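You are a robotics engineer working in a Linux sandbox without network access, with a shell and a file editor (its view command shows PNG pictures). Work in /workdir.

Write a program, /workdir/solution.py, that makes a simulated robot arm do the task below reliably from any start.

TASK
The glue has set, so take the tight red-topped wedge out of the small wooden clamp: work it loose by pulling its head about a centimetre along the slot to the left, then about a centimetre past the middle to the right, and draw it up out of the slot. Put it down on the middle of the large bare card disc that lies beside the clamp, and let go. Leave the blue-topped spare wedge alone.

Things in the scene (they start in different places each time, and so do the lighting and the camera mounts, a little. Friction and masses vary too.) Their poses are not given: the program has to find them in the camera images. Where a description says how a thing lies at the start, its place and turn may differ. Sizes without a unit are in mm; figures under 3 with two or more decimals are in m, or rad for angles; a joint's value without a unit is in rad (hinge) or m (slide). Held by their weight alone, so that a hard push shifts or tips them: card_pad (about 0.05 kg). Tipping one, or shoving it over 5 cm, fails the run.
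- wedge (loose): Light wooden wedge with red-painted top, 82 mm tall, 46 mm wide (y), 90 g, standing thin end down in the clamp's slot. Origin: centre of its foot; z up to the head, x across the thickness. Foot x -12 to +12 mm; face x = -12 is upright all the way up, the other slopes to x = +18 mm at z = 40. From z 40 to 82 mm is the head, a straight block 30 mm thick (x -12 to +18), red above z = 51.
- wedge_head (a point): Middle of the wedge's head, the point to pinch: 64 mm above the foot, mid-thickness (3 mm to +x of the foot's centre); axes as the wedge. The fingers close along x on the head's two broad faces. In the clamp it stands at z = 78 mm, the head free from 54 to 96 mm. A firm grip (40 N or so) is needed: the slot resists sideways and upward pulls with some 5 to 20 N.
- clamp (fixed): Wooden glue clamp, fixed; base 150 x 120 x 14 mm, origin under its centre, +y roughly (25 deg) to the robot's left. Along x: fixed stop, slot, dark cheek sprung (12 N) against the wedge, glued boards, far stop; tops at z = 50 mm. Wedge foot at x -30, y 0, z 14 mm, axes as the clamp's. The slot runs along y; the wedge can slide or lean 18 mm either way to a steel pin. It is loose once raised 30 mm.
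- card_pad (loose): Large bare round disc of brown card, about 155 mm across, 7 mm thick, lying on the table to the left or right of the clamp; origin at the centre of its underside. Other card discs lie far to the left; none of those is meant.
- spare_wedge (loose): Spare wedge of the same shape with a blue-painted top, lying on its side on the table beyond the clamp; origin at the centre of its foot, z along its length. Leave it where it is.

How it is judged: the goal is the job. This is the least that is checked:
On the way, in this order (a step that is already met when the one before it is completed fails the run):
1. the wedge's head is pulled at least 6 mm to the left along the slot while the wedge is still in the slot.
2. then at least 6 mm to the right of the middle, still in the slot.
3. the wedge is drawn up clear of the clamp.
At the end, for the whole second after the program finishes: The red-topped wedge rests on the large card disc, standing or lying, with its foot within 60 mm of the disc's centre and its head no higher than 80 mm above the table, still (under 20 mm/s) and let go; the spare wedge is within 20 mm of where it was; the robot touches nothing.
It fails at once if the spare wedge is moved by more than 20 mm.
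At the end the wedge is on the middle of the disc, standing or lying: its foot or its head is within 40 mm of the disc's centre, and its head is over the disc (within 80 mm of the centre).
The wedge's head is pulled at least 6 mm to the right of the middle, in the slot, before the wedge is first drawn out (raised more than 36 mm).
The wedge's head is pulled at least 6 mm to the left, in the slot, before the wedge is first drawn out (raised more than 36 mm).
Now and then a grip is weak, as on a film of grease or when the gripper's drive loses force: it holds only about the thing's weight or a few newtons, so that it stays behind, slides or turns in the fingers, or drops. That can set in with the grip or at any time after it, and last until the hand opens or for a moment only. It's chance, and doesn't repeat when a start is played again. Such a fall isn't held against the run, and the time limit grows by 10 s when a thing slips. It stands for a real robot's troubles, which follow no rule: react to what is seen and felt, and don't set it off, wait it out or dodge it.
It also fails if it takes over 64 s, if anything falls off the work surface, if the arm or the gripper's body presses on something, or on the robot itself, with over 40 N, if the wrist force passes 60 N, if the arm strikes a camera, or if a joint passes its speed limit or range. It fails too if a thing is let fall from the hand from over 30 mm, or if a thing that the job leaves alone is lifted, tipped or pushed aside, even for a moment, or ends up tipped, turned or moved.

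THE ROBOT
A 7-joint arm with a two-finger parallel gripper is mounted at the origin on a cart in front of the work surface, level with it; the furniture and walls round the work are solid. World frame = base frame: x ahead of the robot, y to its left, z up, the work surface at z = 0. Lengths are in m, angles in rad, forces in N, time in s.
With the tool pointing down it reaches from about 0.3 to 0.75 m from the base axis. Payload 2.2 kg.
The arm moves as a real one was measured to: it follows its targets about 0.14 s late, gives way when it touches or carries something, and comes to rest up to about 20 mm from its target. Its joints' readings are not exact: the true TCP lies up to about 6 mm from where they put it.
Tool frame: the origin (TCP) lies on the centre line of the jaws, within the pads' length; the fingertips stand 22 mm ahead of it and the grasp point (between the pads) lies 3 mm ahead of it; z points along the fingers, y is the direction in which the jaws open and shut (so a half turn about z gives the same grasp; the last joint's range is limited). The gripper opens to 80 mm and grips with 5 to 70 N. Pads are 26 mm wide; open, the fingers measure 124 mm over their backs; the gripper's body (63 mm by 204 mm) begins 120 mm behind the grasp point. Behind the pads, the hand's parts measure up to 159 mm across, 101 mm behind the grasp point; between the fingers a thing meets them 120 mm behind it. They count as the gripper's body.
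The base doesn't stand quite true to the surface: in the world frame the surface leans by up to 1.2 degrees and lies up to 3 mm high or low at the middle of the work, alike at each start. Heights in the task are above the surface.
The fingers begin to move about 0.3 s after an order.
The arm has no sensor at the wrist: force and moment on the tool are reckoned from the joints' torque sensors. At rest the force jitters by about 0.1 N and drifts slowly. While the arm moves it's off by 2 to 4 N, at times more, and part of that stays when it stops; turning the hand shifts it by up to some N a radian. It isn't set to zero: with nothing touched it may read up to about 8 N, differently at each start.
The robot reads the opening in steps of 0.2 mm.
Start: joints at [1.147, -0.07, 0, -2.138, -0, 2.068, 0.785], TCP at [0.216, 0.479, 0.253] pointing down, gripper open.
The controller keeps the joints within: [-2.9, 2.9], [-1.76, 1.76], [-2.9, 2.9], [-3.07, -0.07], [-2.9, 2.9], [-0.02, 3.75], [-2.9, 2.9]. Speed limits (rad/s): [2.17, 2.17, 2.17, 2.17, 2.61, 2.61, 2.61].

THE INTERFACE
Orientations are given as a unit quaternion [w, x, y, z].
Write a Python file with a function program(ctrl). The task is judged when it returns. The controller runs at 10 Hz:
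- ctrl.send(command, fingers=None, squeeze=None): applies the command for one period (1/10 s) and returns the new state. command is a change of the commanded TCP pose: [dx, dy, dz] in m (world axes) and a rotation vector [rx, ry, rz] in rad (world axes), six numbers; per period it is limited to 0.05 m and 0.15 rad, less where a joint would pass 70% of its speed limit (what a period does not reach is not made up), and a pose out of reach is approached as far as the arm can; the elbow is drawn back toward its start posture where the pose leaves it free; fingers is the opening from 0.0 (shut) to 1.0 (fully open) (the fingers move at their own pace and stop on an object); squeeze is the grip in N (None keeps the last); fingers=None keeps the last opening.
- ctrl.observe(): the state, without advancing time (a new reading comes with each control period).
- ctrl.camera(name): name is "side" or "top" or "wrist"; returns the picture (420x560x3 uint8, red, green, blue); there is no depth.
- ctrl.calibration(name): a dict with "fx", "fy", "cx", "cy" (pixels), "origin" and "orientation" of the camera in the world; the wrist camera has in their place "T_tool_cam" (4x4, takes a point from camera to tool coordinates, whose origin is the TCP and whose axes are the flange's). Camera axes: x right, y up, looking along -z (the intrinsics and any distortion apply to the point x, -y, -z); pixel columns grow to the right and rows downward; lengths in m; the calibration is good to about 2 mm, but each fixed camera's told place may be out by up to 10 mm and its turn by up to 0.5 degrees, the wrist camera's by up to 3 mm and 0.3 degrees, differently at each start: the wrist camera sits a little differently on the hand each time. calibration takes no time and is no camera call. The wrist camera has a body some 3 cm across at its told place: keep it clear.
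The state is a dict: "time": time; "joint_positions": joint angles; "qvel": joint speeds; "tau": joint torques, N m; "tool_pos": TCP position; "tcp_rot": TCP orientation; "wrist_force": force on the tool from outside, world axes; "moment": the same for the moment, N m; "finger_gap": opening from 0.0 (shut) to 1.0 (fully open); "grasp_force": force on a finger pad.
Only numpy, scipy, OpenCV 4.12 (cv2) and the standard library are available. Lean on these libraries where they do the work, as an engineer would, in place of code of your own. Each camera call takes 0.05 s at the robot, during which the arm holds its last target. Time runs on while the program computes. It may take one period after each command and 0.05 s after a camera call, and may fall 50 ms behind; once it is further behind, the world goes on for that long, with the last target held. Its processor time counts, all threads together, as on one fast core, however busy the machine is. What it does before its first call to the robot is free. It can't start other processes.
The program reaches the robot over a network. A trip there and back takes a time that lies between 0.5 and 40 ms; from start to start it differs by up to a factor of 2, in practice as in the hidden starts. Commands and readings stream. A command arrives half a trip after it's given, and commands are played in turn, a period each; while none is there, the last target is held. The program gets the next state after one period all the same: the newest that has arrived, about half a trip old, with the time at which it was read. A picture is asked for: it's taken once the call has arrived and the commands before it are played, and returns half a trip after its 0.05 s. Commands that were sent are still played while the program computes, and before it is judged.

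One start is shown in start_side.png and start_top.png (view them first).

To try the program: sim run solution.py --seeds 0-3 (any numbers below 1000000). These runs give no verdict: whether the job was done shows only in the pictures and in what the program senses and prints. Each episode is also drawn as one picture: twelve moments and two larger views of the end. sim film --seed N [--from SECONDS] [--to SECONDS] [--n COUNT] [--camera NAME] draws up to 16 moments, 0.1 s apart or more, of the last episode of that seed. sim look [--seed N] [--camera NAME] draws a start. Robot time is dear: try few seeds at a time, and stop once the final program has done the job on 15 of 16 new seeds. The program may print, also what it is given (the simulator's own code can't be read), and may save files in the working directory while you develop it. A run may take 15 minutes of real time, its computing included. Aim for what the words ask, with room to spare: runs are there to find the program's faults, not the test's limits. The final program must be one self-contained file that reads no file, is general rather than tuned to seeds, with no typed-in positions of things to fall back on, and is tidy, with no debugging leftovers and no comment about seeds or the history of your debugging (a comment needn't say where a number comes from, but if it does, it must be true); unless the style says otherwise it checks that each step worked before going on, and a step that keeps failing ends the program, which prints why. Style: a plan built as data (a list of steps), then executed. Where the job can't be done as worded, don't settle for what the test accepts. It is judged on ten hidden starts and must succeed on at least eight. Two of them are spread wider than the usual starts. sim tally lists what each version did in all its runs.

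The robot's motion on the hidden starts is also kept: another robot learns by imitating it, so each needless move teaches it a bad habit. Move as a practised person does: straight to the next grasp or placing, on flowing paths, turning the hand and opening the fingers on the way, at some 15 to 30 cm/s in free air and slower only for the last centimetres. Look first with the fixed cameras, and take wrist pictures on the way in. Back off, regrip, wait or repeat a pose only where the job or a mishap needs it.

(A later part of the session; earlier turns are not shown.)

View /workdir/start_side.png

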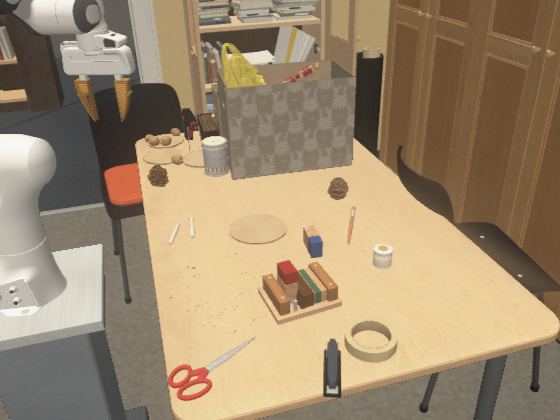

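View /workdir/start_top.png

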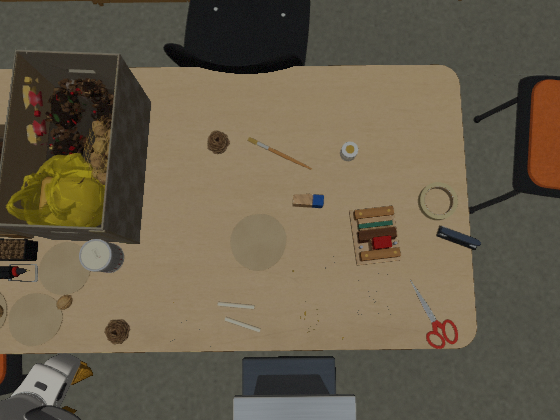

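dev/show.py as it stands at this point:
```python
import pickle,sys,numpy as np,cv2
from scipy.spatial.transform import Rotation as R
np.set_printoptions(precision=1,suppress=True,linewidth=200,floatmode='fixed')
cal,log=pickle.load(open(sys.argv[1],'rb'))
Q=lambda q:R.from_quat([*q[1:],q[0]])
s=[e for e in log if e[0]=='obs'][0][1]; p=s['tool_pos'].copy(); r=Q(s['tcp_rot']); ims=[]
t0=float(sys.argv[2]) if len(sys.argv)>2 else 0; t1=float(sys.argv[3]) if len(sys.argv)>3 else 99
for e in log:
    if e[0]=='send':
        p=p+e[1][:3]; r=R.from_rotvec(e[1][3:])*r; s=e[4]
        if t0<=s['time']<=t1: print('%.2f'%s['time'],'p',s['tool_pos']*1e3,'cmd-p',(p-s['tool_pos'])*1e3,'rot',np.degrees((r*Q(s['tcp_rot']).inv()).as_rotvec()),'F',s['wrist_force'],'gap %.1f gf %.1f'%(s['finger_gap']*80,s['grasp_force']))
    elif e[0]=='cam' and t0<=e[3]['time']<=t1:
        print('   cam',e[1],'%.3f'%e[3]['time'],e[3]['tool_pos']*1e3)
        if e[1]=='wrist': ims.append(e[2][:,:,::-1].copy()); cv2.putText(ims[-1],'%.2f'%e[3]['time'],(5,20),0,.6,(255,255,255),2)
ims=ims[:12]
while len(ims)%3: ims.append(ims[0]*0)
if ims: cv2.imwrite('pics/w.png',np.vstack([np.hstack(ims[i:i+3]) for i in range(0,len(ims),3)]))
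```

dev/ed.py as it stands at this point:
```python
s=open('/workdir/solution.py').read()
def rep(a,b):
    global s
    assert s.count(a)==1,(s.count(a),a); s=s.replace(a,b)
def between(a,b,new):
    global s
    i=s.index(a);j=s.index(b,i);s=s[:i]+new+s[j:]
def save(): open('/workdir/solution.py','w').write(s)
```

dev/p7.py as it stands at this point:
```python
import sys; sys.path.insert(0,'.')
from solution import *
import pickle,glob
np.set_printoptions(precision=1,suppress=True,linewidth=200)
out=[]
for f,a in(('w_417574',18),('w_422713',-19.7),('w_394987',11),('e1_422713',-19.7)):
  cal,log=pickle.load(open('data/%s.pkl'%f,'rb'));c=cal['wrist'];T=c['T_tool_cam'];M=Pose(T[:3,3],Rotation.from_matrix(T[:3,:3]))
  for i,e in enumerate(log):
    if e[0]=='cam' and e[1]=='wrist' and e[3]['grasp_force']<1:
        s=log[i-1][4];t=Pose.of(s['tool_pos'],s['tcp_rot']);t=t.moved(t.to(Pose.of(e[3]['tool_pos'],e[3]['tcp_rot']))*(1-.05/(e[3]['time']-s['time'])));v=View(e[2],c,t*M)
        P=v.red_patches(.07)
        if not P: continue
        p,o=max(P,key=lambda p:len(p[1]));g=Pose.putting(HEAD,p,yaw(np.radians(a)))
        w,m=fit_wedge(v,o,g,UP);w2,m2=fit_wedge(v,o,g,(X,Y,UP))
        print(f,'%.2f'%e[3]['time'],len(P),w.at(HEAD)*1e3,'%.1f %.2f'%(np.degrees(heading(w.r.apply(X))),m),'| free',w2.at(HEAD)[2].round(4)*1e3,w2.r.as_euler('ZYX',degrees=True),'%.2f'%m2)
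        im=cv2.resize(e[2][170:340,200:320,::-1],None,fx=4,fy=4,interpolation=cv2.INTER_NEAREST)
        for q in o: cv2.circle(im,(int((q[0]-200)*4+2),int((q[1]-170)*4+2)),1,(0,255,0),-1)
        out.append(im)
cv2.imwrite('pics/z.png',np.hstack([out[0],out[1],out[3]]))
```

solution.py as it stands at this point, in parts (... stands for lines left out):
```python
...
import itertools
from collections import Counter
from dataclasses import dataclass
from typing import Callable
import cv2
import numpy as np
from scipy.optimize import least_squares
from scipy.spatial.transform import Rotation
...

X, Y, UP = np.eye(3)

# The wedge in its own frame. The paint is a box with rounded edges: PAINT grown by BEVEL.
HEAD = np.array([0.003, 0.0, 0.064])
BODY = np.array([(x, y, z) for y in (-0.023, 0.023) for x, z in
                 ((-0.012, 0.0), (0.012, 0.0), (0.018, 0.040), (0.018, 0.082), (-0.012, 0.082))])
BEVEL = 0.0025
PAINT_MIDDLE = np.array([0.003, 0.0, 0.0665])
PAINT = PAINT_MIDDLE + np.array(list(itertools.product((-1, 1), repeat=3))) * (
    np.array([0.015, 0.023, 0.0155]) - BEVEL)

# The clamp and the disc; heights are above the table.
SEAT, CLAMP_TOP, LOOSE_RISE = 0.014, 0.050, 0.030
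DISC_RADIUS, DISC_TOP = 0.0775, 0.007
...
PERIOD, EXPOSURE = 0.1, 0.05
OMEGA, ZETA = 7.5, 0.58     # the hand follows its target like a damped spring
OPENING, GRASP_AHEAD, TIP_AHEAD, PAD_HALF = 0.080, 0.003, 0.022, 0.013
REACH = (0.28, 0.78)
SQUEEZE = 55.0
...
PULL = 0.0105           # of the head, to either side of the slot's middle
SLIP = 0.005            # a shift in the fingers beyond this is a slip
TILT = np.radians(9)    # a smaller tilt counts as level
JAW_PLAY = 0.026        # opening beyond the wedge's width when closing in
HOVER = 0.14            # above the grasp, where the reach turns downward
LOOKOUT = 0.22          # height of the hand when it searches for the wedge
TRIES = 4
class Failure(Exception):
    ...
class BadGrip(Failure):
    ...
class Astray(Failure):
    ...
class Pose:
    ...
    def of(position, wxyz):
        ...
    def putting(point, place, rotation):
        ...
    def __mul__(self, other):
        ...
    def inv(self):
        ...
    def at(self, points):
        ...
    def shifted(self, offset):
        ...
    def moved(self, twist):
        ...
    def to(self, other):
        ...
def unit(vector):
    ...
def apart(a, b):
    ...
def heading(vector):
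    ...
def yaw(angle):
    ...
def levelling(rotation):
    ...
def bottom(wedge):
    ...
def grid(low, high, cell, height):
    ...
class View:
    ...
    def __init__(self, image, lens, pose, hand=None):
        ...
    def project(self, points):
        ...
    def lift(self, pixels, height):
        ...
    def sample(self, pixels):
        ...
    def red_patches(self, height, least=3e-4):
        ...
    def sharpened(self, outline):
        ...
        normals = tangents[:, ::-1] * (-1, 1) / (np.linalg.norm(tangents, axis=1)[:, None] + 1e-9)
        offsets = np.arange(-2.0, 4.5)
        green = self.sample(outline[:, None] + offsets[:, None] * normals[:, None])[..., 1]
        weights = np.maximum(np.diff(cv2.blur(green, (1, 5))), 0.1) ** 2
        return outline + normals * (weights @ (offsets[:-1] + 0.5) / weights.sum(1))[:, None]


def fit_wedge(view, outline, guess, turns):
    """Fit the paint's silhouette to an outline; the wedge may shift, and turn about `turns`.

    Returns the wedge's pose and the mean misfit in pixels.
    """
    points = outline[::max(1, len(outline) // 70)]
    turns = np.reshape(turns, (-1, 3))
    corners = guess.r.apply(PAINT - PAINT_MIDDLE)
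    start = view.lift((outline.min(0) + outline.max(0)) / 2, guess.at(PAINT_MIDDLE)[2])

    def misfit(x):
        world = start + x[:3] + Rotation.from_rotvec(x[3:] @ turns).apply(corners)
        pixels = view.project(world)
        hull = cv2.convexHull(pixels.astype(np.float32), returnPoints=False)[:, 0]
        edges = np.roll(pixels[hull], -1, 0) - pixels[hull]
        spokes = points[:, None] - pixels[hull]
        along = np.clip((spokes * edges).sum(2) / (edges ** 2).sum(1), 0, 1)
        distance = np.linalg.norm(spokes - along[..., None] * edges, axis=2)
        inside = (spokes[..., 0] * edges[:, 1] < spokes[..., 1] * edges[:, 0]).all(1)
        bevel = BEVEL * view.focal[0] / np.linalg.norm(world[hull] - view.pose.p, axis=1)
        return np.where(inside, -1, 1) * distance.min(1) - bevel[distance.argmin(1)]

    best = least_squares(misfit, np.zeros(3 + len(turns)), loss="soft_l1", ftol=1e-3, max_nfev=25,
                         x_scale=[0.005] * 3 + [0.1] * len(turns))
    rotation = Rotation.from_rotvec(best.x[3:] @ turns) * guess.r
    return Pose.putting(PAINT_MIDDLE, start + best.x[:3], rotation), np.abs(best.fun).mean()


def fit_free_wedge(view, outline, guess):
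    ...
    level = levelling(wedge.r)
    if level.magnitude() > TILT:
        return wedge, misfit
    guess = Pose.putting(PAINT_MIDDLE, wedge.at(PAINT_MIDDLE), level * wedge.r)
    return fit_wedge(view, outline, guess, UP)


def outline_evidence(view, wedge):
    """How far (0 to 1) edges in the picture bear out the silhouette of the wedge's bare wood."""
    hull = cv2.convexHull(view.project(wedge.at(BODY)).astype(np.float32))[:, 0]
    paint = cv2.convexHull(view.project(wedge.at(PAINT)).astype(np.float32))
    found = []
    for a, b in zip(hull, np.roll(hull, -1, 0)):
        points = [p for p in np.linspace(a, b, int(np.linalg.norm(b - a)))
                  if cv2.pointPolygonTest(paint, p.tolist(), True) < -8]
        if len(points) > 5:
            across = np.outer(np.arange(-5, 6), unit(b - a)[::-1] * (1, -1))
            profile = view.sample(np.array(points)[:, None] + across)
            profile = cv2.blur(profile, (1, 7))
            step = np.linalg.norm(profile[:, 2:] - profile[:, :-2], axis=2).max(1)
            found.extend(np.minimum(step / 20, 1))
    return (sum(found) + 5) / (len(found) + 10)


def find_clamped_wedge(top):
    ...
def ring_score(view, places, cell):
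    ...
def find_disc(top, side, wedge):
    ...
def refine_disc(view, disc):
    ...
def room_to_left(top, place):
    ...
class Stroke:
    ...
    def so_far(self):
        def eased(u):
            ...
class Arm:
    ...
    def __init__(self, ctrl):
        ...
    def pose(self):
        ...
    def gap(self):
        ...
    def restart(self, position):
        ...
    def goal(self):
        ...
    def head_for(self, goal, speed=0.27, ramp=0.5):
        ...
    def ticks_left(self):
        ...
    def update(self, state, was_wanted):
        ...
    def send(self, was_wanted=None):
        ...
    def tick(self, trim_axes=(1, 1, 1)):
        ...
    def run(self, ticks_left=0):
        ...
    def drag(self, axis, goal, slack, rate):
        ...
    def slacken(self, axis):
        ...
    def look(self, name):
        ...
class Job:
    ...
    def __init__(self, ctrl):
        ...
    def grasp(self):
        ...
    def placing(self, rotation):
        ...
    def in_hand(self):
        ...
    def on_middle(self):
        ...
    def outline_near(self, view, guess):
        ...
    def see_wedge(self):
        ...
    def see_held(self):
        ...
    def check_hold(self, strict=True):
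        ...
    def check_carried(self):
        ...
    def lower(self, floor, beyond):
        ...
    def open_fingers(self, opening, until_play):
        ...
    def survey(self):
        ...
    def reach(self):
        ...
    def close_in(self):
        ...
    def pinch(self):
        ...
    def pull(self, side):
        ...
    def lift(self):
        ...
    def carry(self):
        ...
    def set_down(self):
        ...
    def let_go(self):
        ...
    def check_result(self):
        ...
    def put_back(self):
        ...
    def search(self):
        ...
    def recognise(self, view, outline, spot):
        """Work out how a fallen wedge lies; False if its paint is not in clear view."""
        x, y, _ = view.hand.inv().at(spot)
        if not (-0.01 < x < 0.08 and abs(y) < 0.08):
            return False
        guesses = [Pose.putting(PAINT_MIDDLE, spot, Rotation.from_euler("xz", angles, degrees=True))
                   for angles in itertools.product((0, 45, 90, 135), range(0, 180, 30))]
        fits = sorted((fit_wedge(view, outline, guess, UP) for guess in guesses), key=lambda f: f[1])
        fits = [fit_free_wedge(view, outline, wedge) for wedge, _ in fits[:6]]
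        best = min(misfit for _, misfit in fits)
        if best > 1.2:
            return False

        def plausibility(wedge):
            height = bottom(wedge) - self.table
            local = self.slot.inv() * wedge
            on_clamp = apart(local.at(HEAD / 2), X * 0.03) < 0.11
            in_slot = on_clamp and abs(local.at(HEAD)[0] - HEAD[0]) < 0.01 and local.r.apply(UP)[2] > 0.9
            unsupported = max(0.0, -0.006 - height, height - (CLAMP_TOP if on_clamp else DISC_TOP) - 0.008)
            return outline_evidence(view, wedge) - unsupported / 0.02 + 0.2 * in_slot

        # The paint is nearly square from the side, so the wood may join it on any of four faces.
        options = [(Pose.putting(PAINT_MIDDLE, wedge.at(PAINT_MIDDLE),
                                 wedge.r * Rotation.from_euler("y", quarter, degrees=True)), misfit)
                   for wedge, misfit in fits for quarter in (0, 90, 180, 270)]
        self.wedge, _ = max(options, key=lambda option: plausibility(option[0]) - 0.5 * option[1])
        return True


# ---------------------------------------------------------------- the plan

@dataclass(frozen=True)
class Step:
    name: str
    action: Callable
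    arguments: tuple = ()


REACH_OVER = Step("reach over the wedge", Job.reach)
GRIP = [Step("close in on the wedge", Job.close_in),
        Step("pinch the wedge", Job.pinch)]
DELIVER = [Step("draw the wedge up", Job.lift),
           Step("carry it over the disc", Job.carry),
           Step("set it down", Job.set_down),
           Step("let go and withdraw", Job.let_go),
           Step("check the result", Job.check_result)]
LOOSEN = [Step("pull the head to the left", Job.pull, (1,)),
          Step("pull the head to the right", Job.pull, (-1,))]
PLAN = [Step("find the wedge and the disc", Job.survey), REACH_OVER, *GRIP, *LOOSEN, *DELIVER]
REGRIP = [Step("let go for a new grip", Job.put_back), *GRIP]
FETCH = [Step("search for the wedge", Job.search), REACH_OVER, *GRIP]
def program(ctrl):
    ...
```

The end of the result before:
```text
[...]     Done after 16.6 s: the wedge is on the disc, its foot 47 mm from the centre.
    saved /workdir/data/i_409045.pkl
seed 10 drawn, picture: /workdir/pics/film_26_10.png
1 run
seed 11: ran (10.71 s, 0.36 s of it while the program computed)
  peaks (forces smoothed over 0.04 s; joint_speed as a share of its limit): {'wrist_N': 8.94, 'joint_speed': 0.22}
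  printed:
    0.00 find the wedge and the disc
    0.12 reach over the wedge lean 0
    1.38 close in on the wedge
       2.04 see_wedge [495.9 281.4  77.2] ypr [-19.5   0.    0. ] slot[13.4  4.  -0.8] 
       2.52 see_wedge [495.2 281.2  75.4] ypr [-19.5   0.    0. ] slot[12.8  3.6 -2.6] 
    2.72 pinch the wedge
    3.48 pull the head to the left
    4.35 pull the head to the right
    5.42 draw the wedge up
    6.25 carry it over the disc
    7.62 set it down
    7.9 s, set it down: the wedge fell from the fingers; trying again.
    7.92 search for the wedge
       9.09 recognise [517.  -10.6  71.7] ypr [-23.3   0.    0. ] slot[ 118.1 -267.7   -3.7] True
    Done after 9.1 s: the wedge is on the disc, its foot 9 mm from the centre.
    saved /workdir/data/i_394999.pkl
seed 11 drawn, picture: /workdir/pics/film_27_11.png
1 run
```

```bash
cd /workdir; wc -l solution.py; python3 dev/show.py data/i_400930.pkl 7 >/dev/null; cp pics/w.png pics/w6.png; python3 dev/show.py data/i_409045.pkl 6 >/dev/null; cp pics/w.png pics/w10.png
```

View /workdir/pics/w6.png

View /workdir/pics/w10.png

```text
806 solution.py
```

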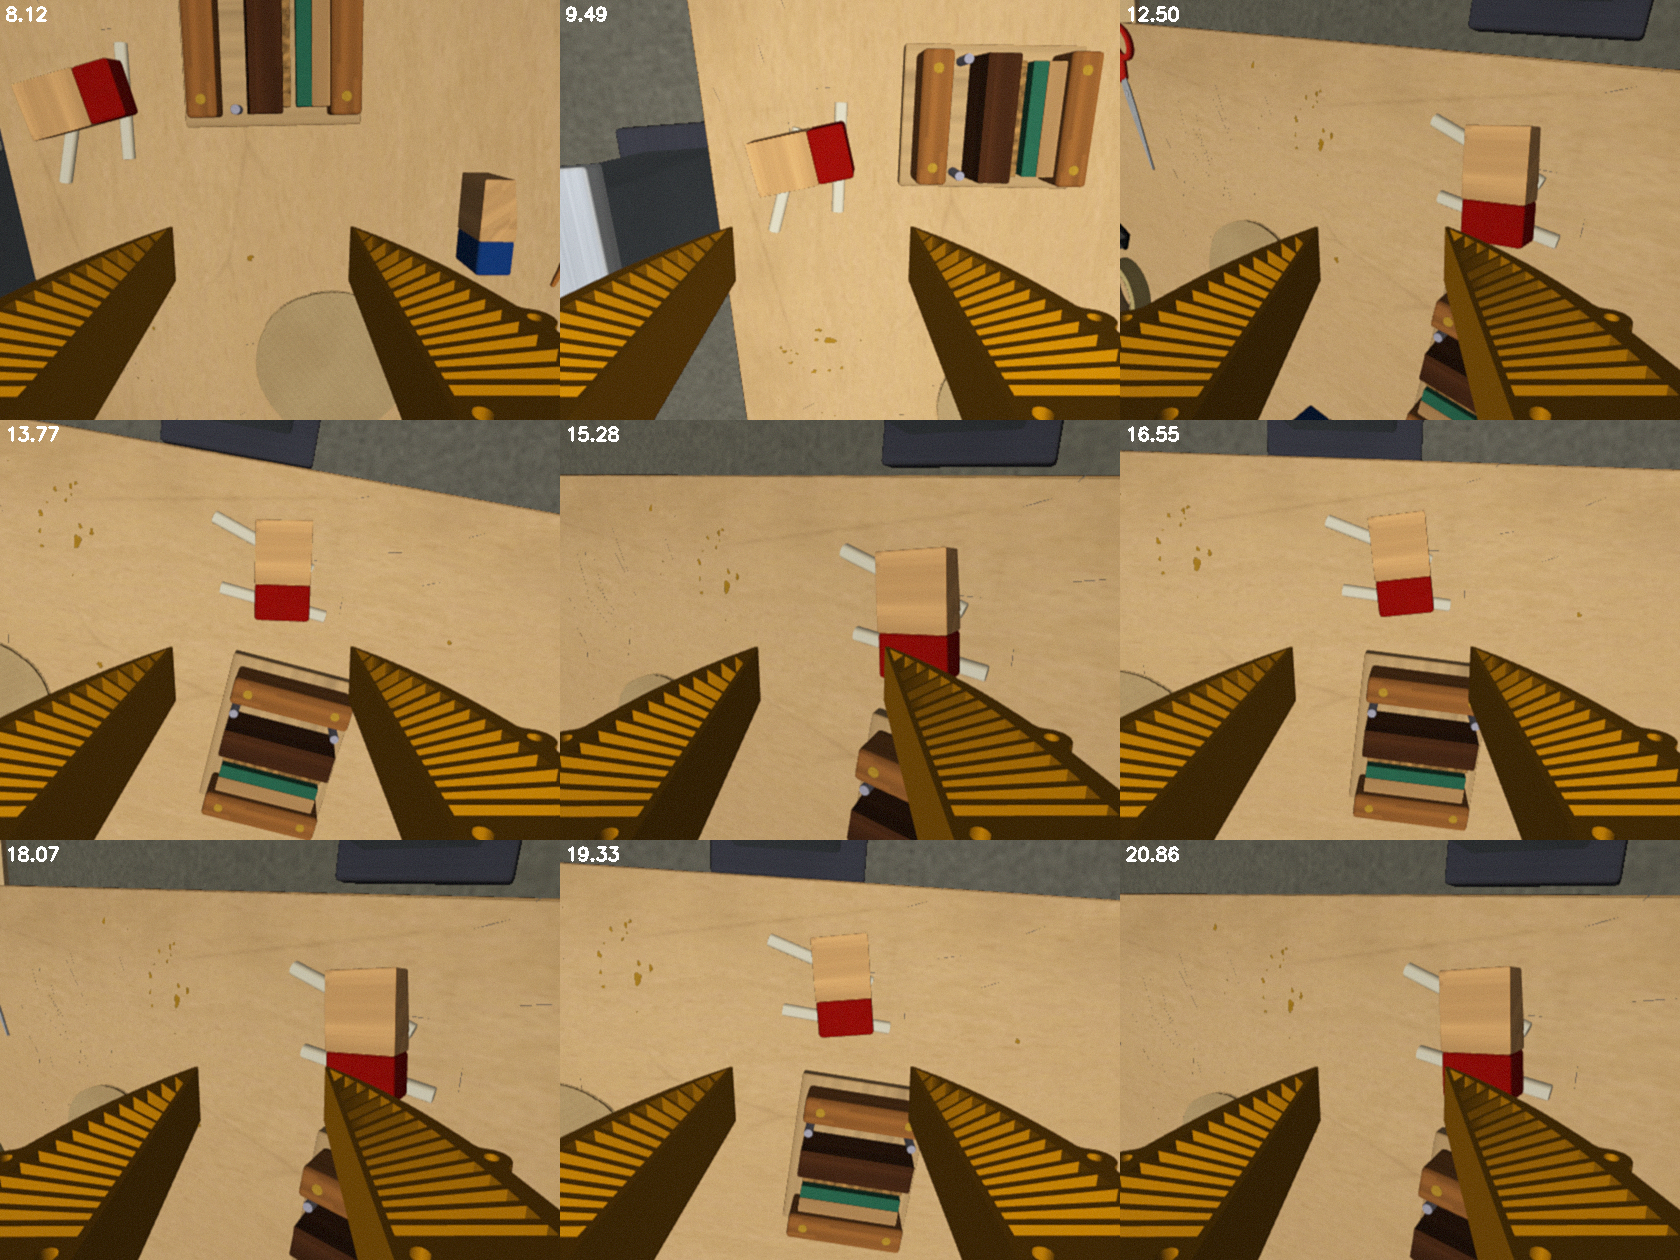

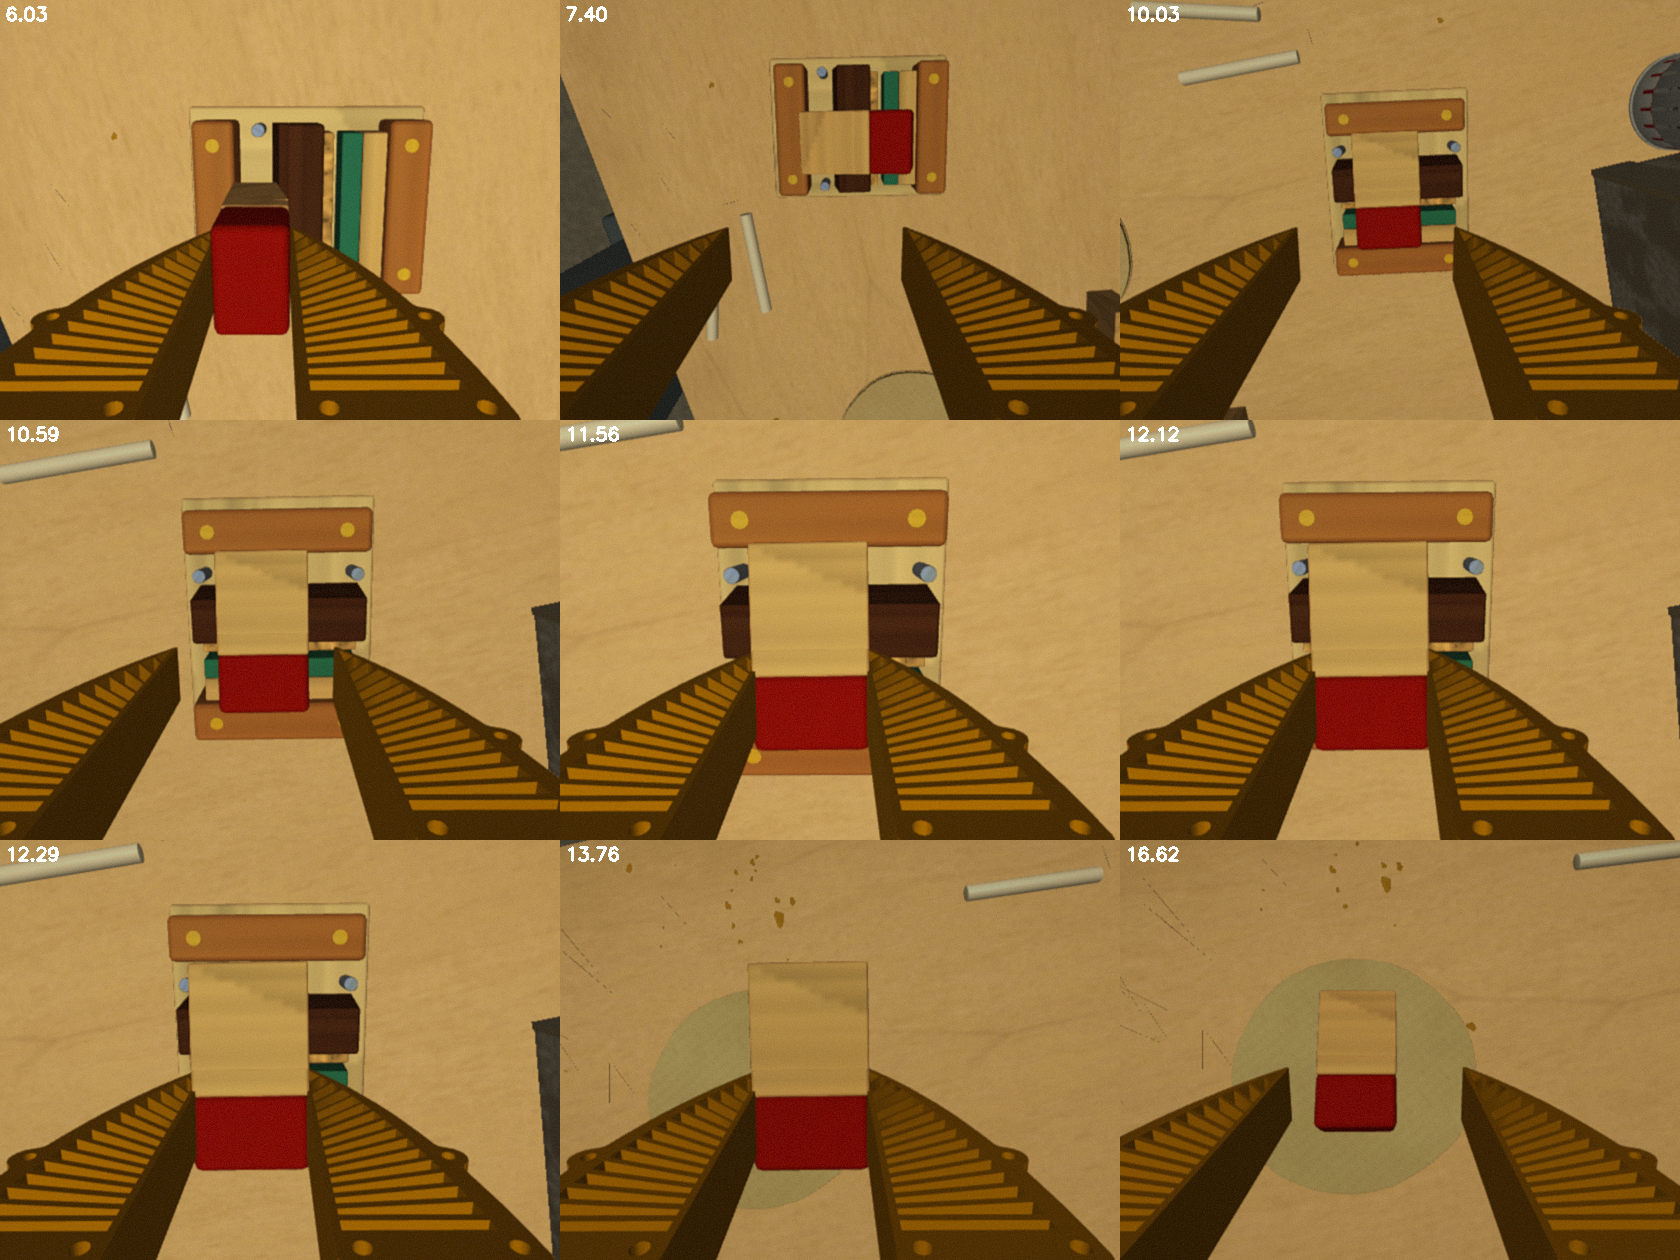

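```bash
cd /workdir; cat > dev/ed4.py <<'E'
from ed import *
rep('''BEVEL = 0.0025
''','''PAINT_FROM, BEVEL = 0.051, 0.0025
WOOD = np.minimum(BODY, (1, 1, PAINT_FROM))
''')
between('def fit_wedge','def outline_evidence','''def beyond_hull(points, corners):
    """Each point's distance outside the corners' convex hull; negative inside."""
    hull = corners[cv2.convexHull(corners.astype(np.float32), returnPoints=False)[:, 0]]
    edges, spokes = np.roll(hull, -1, 0) - hull, points[:, None] - hull
    along = np.clip((spokes * edges).sum(2) / (edges ** 2).sum(1), 0, 1)
    distance = np.linalg.norm(spokes - along[..., None] * edges, axis=2).min(1)
    inside = (spokes[..., 0] * edges[:, 1] < spokes[..., 1] * edges[:, 0]).all(1)
    return np.where(inside, -distance, distance)


def fit_wedge(view, outline, guess, turns):
    """Fit the paint's silhouette to an outline; the wedge may shift, and turn about `turns`.

    Returns the wedge's pose and the mean misfit in pixels.
    """
    points = outline[::max(1, len(outline) // 70)]
    turns = np.reshape(turns, (-1, 3))
    start = view.lift((outline.min(0) + outline.max(0)) / 2, guess.at(PAINT_MIDDLE)[2])

    def posed(x):
        return Pose.putting(PAINT_MIDDLE, start + x[:3], Rotation.from_rotvec(x[3:] @ turns) * guess.r)

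    def misfit(x):
        wedge = posed(x)
        paint = wedge.at(PAINT)
        bevel = BEVEL * view.focal[0] / np.linalg.norm(paint - view.pose.p, axis=1).min()
        distance = beyond_hull(points, view.project(paint)) - bevel
        if (view.pose.p - wedge.p) @ wedge.r.apply(UP) > PAINT_FROM:
            return distance
        # Seen from the foot's side, the bare wood hides some of the paint.
        return np.maximum(distance, -beyond_hull(points, view.project(wedge.at(WOOD))))

    best = least_squares(misfit, np.zeros(3 + len(turns)), loss="soft_l1", ftol=1e-3, max_nfev=25,
                         x_scale=[0.005] * 3 + [0.1] * len(turns))
    return posed(best.x), np.abs(best.fun).mean()


def fit_free_wedge(view, outline, guess):
    """Fit a wedge that may lie any way near the guess; it is tilted only if that fits much better."""
    free, free_misfit = fit_wedge(view, outline, guess, (X, Y, UP))
    guess = Pose.putting(PAINT_MIDDLE, free.at(PAINT_MIDDLE), levelling(free.r) * free.r)
    level, level_misfit = fit_wedge(view, outline, guess, UP)
    return (level, level_misfit) if level_misfit < free_misfit + 0.3 else (free, free_misfit)


''')
between('''        guesses = [Pose.putting(PAINT_MIDDLE, spot''','''        def plausibility''','''        # Start from each way of resting, and half way between, squared up with the outline.
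        flat = view.lift(outline, spot[2])[:, :2].astype(np.float32)
        square = cv2.minAreaRect(flat * 1000)[2]
        rests = ((0, 0), (180, 0), (90, 0), (0, 90), (45, 0), (0, 45))
        fits = [fit_free_wedge(view, outline, Pose.putting(
                    PAINT_MIDDLE, spot, Rotation.from_euler("xyz", (*rest, square + turn), degrees=True)))
                for rest in rests for turn in (0, 90, 180, 270)]

''')
between('''        # The paint is nearly square''','''

# ---------------------------------------------------------------- the plan''','''        wedge, misfit = max(fits, key=lambda fit: plausibility(fit[0]) - 0.5 * fit[1])
        if misfit > 1.2:
            return False
        self.wedge = wedge
        return True
''')
save()
E
python3 dev/ed4.py; cat > dev/p8.py <<'E'
import sys,warnings; sys.path.insert(0,'.');warnings.simplefilter('ignore')
from solution import *
import solution as S
import pickle,glob,time
np.set_printoptions(precision=1,suppress=True,linewidth=200)
out=[]
for f in sorted(glob.glob('data/i_*')):
  cal,log=pickle.load(open(f,'rb'));c=cal['wrist'];T=c['T_tool_cam'];M=Pose(T[:3,3],Rotation.from_matrix(T[:3,:3]))
  cams=[i for i,e in enumerate(log) if e[0]=='cam' and e[1]=='wrist'];j=Job.__new__(Job);k=0
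  for n,i in enumerate(cams):
    e=log[i]
    if log[i-1][0]!='send':continue
    s=log[i-1][4];t=Pose.of(s['tool_pos'],s['tcp_rot']);t=t.moved(t.to(Pose.of(e[3]['tool_pos'],e[3]['tcp_rot']))*(1-.05/(e[3]['time']-s['time'])));v=View(e[2],c,t*M,t)
    P=v.red_patches(.03)
    if not P: continue
    p,o=max(P,key=lambda p:len(p[1]))
    if n==0:
        j.slot,_=fit_wedge(v,o,Pose.putting(HEAD,np.r_[p[:2],.08],yaw(heading(t.r.apply(Y)))),UP);j.table=j.slot.p[2]-.014
    if t.p[2]<.2 and n>0 and n!=len(cams)-1: continue
    if n==0 and len(out)>4: continue
    k+=1
    if k>4: continue
    v.hand=t.shifted(p-t.at([.03,0,t.inv().at(p)[2]]));t0=time.process_time()
    ok=j.recognise(v,o,p);im=e[2][:,:,::-1].copy()
    if ok:
        for cs in (BODY,): cv2.polylines(im,[cv2.convexHull((v.project(j.wedge.at(cs))*16).astype('i4'))],True,(0,255,0),1,cv2.LINE_AA,4)
        print(len(out),f,'%.1f'%e[3]['time'],j.wedge.at(HEAD)*1e3,'z',j.wedge.r.apply(UP).round(2)*100,'tilt %.0f bottom %.0f ev %.2f t %.2f'%(np.degrees(levelling(j.wedge.r).magnitude()),(bottom(j.wedge)-j.table)*1e3,outline_evidence(v,j.wedge),time.process_time()-t0))
    else: print(len(out),f,'%.1f'%e[3]['time'],'no')
    cc=np.clip(o.mean(0).astype(int),130,(430,290));im=im[cc[1]-130:cc[1]+130,cc[0]-130:cc[0]+130].copy();cv2.putText(im,str(len(out)),(5,20),0,.6,(255,255,255),2);out.append(im)
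while len(out)%6: out.append(out[0]*0)
cv2.imwrite('pics/z.png',np.vstack([np.hstack(out[i:i+6]) for i in range(0,len(out),6)]))
E
python3 dev/p8.py; python3 dev/p7.py | head -12
```

```bash
cd /workdir; python3 dev/p8.py >/dev/null
```

View /workdir/pics/z.png

```text
0 data/i_394167.pkl 3.6 [ 575.4 -185.4   83.6] z [ -0.   0. 100.] tilt 0 bottom 14 ev 0.91 t 0.66
1 data/i_394167.pkl 14.1 [616.8  91.2  72.2] z [  0.  -0. 100.] tilt 0 bottom 3 ev 0.92 t 0.59
2 data/i_394810.pkl 3.8 [ 565.9 -229.7   82.5] z [  0.   0. 100.] tilt 0 bottom 14 ev 0.91 t 0.62
3 data/i_394810.pkl 10.3 [637.1   6.7  20.5] z [48. 88.  0.] tilt 0 bottom -7 ev 0.77 t 0.65
4 data/i_394810.pkl 17.7 [661.8 143.1  27.2] z [51. 86. -0.] tilt 0 bottom -0 ev 0.65 t 0.53
5 data/i_394999.pkl 9.1 [516.7 -10.9  69.7] z [ -0.   0. 100.] tilt 0 bottom 8 ev 0.50 t 0.60
6 data/i_400930.pkl 8.1 [378.5 159.6  32.4] z [99. 15.  0.] tilt 0 bottom 15 ev 0.87 t 0.65
7 data/i_400930.pkl 9.5 [378.5 158.9  31.5] z [99. 13. -0.] tilt 0 bottom 14 ev 0.94 t 0.60
8 data/i_400930.pkl 13.8 [379.1 159.2  25.3] z [99. 14.  0.] tilt 0 bottom 8 ev 0.94 t 0.67
9 data/i_400930.pkl 16.6 [379.  159.2  25.7] z [99. 14.  0.] tilt 0 bottom 8 ev 0.96 t 0.62
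10 data/i_409045.pkl 7.4 [526.1 236.3  71. ] z [ 97. -25.   0.] tilt 0 bottom 58 ev 0.96 t 0.67
11 data/i_409045.pkl 10.0 [529.4 233.9  69.8] z [ 97. -25.   0.] tilt 0 bottom 56 ev 0.97 t 0.72
12 data/i_409045.pkl 16.6 [504.  -90.3  33. ] z [ 96. -26.  -1.] tilt 25 bottom 7 ev 0.74 t 0.63
13 data/i_417306.pkl 9.6 no
14 data/i_417306.pkl 11.0 [ 469.9 -153.7   29.6] z [ 99. -12.   9.] tilt 7 bottom 4 ev 0.97 t 0.56
15 data/i_417306.pkl 20.2 [687.2 116.9  28.1] z [ 99. -12.  11.] tilt 6 bottom 4 ev 0.93 t 0.67
16 data/i_420301.pkl 8.6 [602.8 145.   22.9] z [-31. -63. -71.] tilt 45 bottom -6 ev 0.78 t 0.71
17 data/i_420301.pkl 9.8 [595.2 129.6  34.7] z [58. 80. 16.] tilt 9 bottom 3 ev 0.82 t 0.52
18 data/i_420301.pkl 16.9 [ 575.5 -100.2   28. ] z [60. 80. -0.] tilt 0 bottom 6 ev 0.67 t 0.62
w_417574 3.16 1 [488.  -62.1  80.1] 17.8 0.40 | free 82.10000000000001 [17.8 -0.2 -2.8] 0.31
w_417574 3.53 1 [488.  -62.2  80.3] 18.0 0.42 | free 80.60000000000001 [18.1 -0.9 -2. ] 0.21
w_417574 5.84 1 [488.4 -61.9  82.2] 17.6 0.52 | free 82.3 [18.  -1.  -2.2] 0.22
w_417574 15.34 1 [532.6 311.3  67.9] 18.1 0.30 | free 69.5 [18.2 -0.1 -2. ] 0.22
w_422713 2.95 1 [493.8  34.9  79.6] -19.8 0.34 | free 79.39999999999999 [-19.5  -1.4  -1.2] 0.17
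w_422713 3.22 1 [493.6  34.5  79.4] -19.7 0.30 | free 78.89999999999999 [-19.6  -0.8  -0.5] 0.20
w_422713 12.08 1 [ 539.3 -246.8   74. ] -18.8 0.25 | free 73.7 [-18.7  -0.7  -0.6] 0.16
w_394987 2.25 1 [529.  290.9  78.7] 10.7 0.39 | free 80.10000000000001 [10.7 -0.3 -2. ] 0.31
w_394987 2.72 1 [528.7 290.4  77.3] 10.9 0.43 | free 76.8 [11.3 -1.5 -1.2] 0.19
w_394987 10.97 1 [592.9 -71.7  72.8] 10.9 0.26 | free 73.2 [11.  -0.6 -1.5] 0.10
e1_422713 2.33 1 [494.3  29.2  68.2] -19.8 5.74 | free 72.7 [-18.5  -4.1  -4.3] 5.73
e1_422713 2.79 1 [493.8  34.9  79.6] -20.0 0.37 | free 81.69999999999999 [-19.8  -0.9  -2.8] 0.28
```

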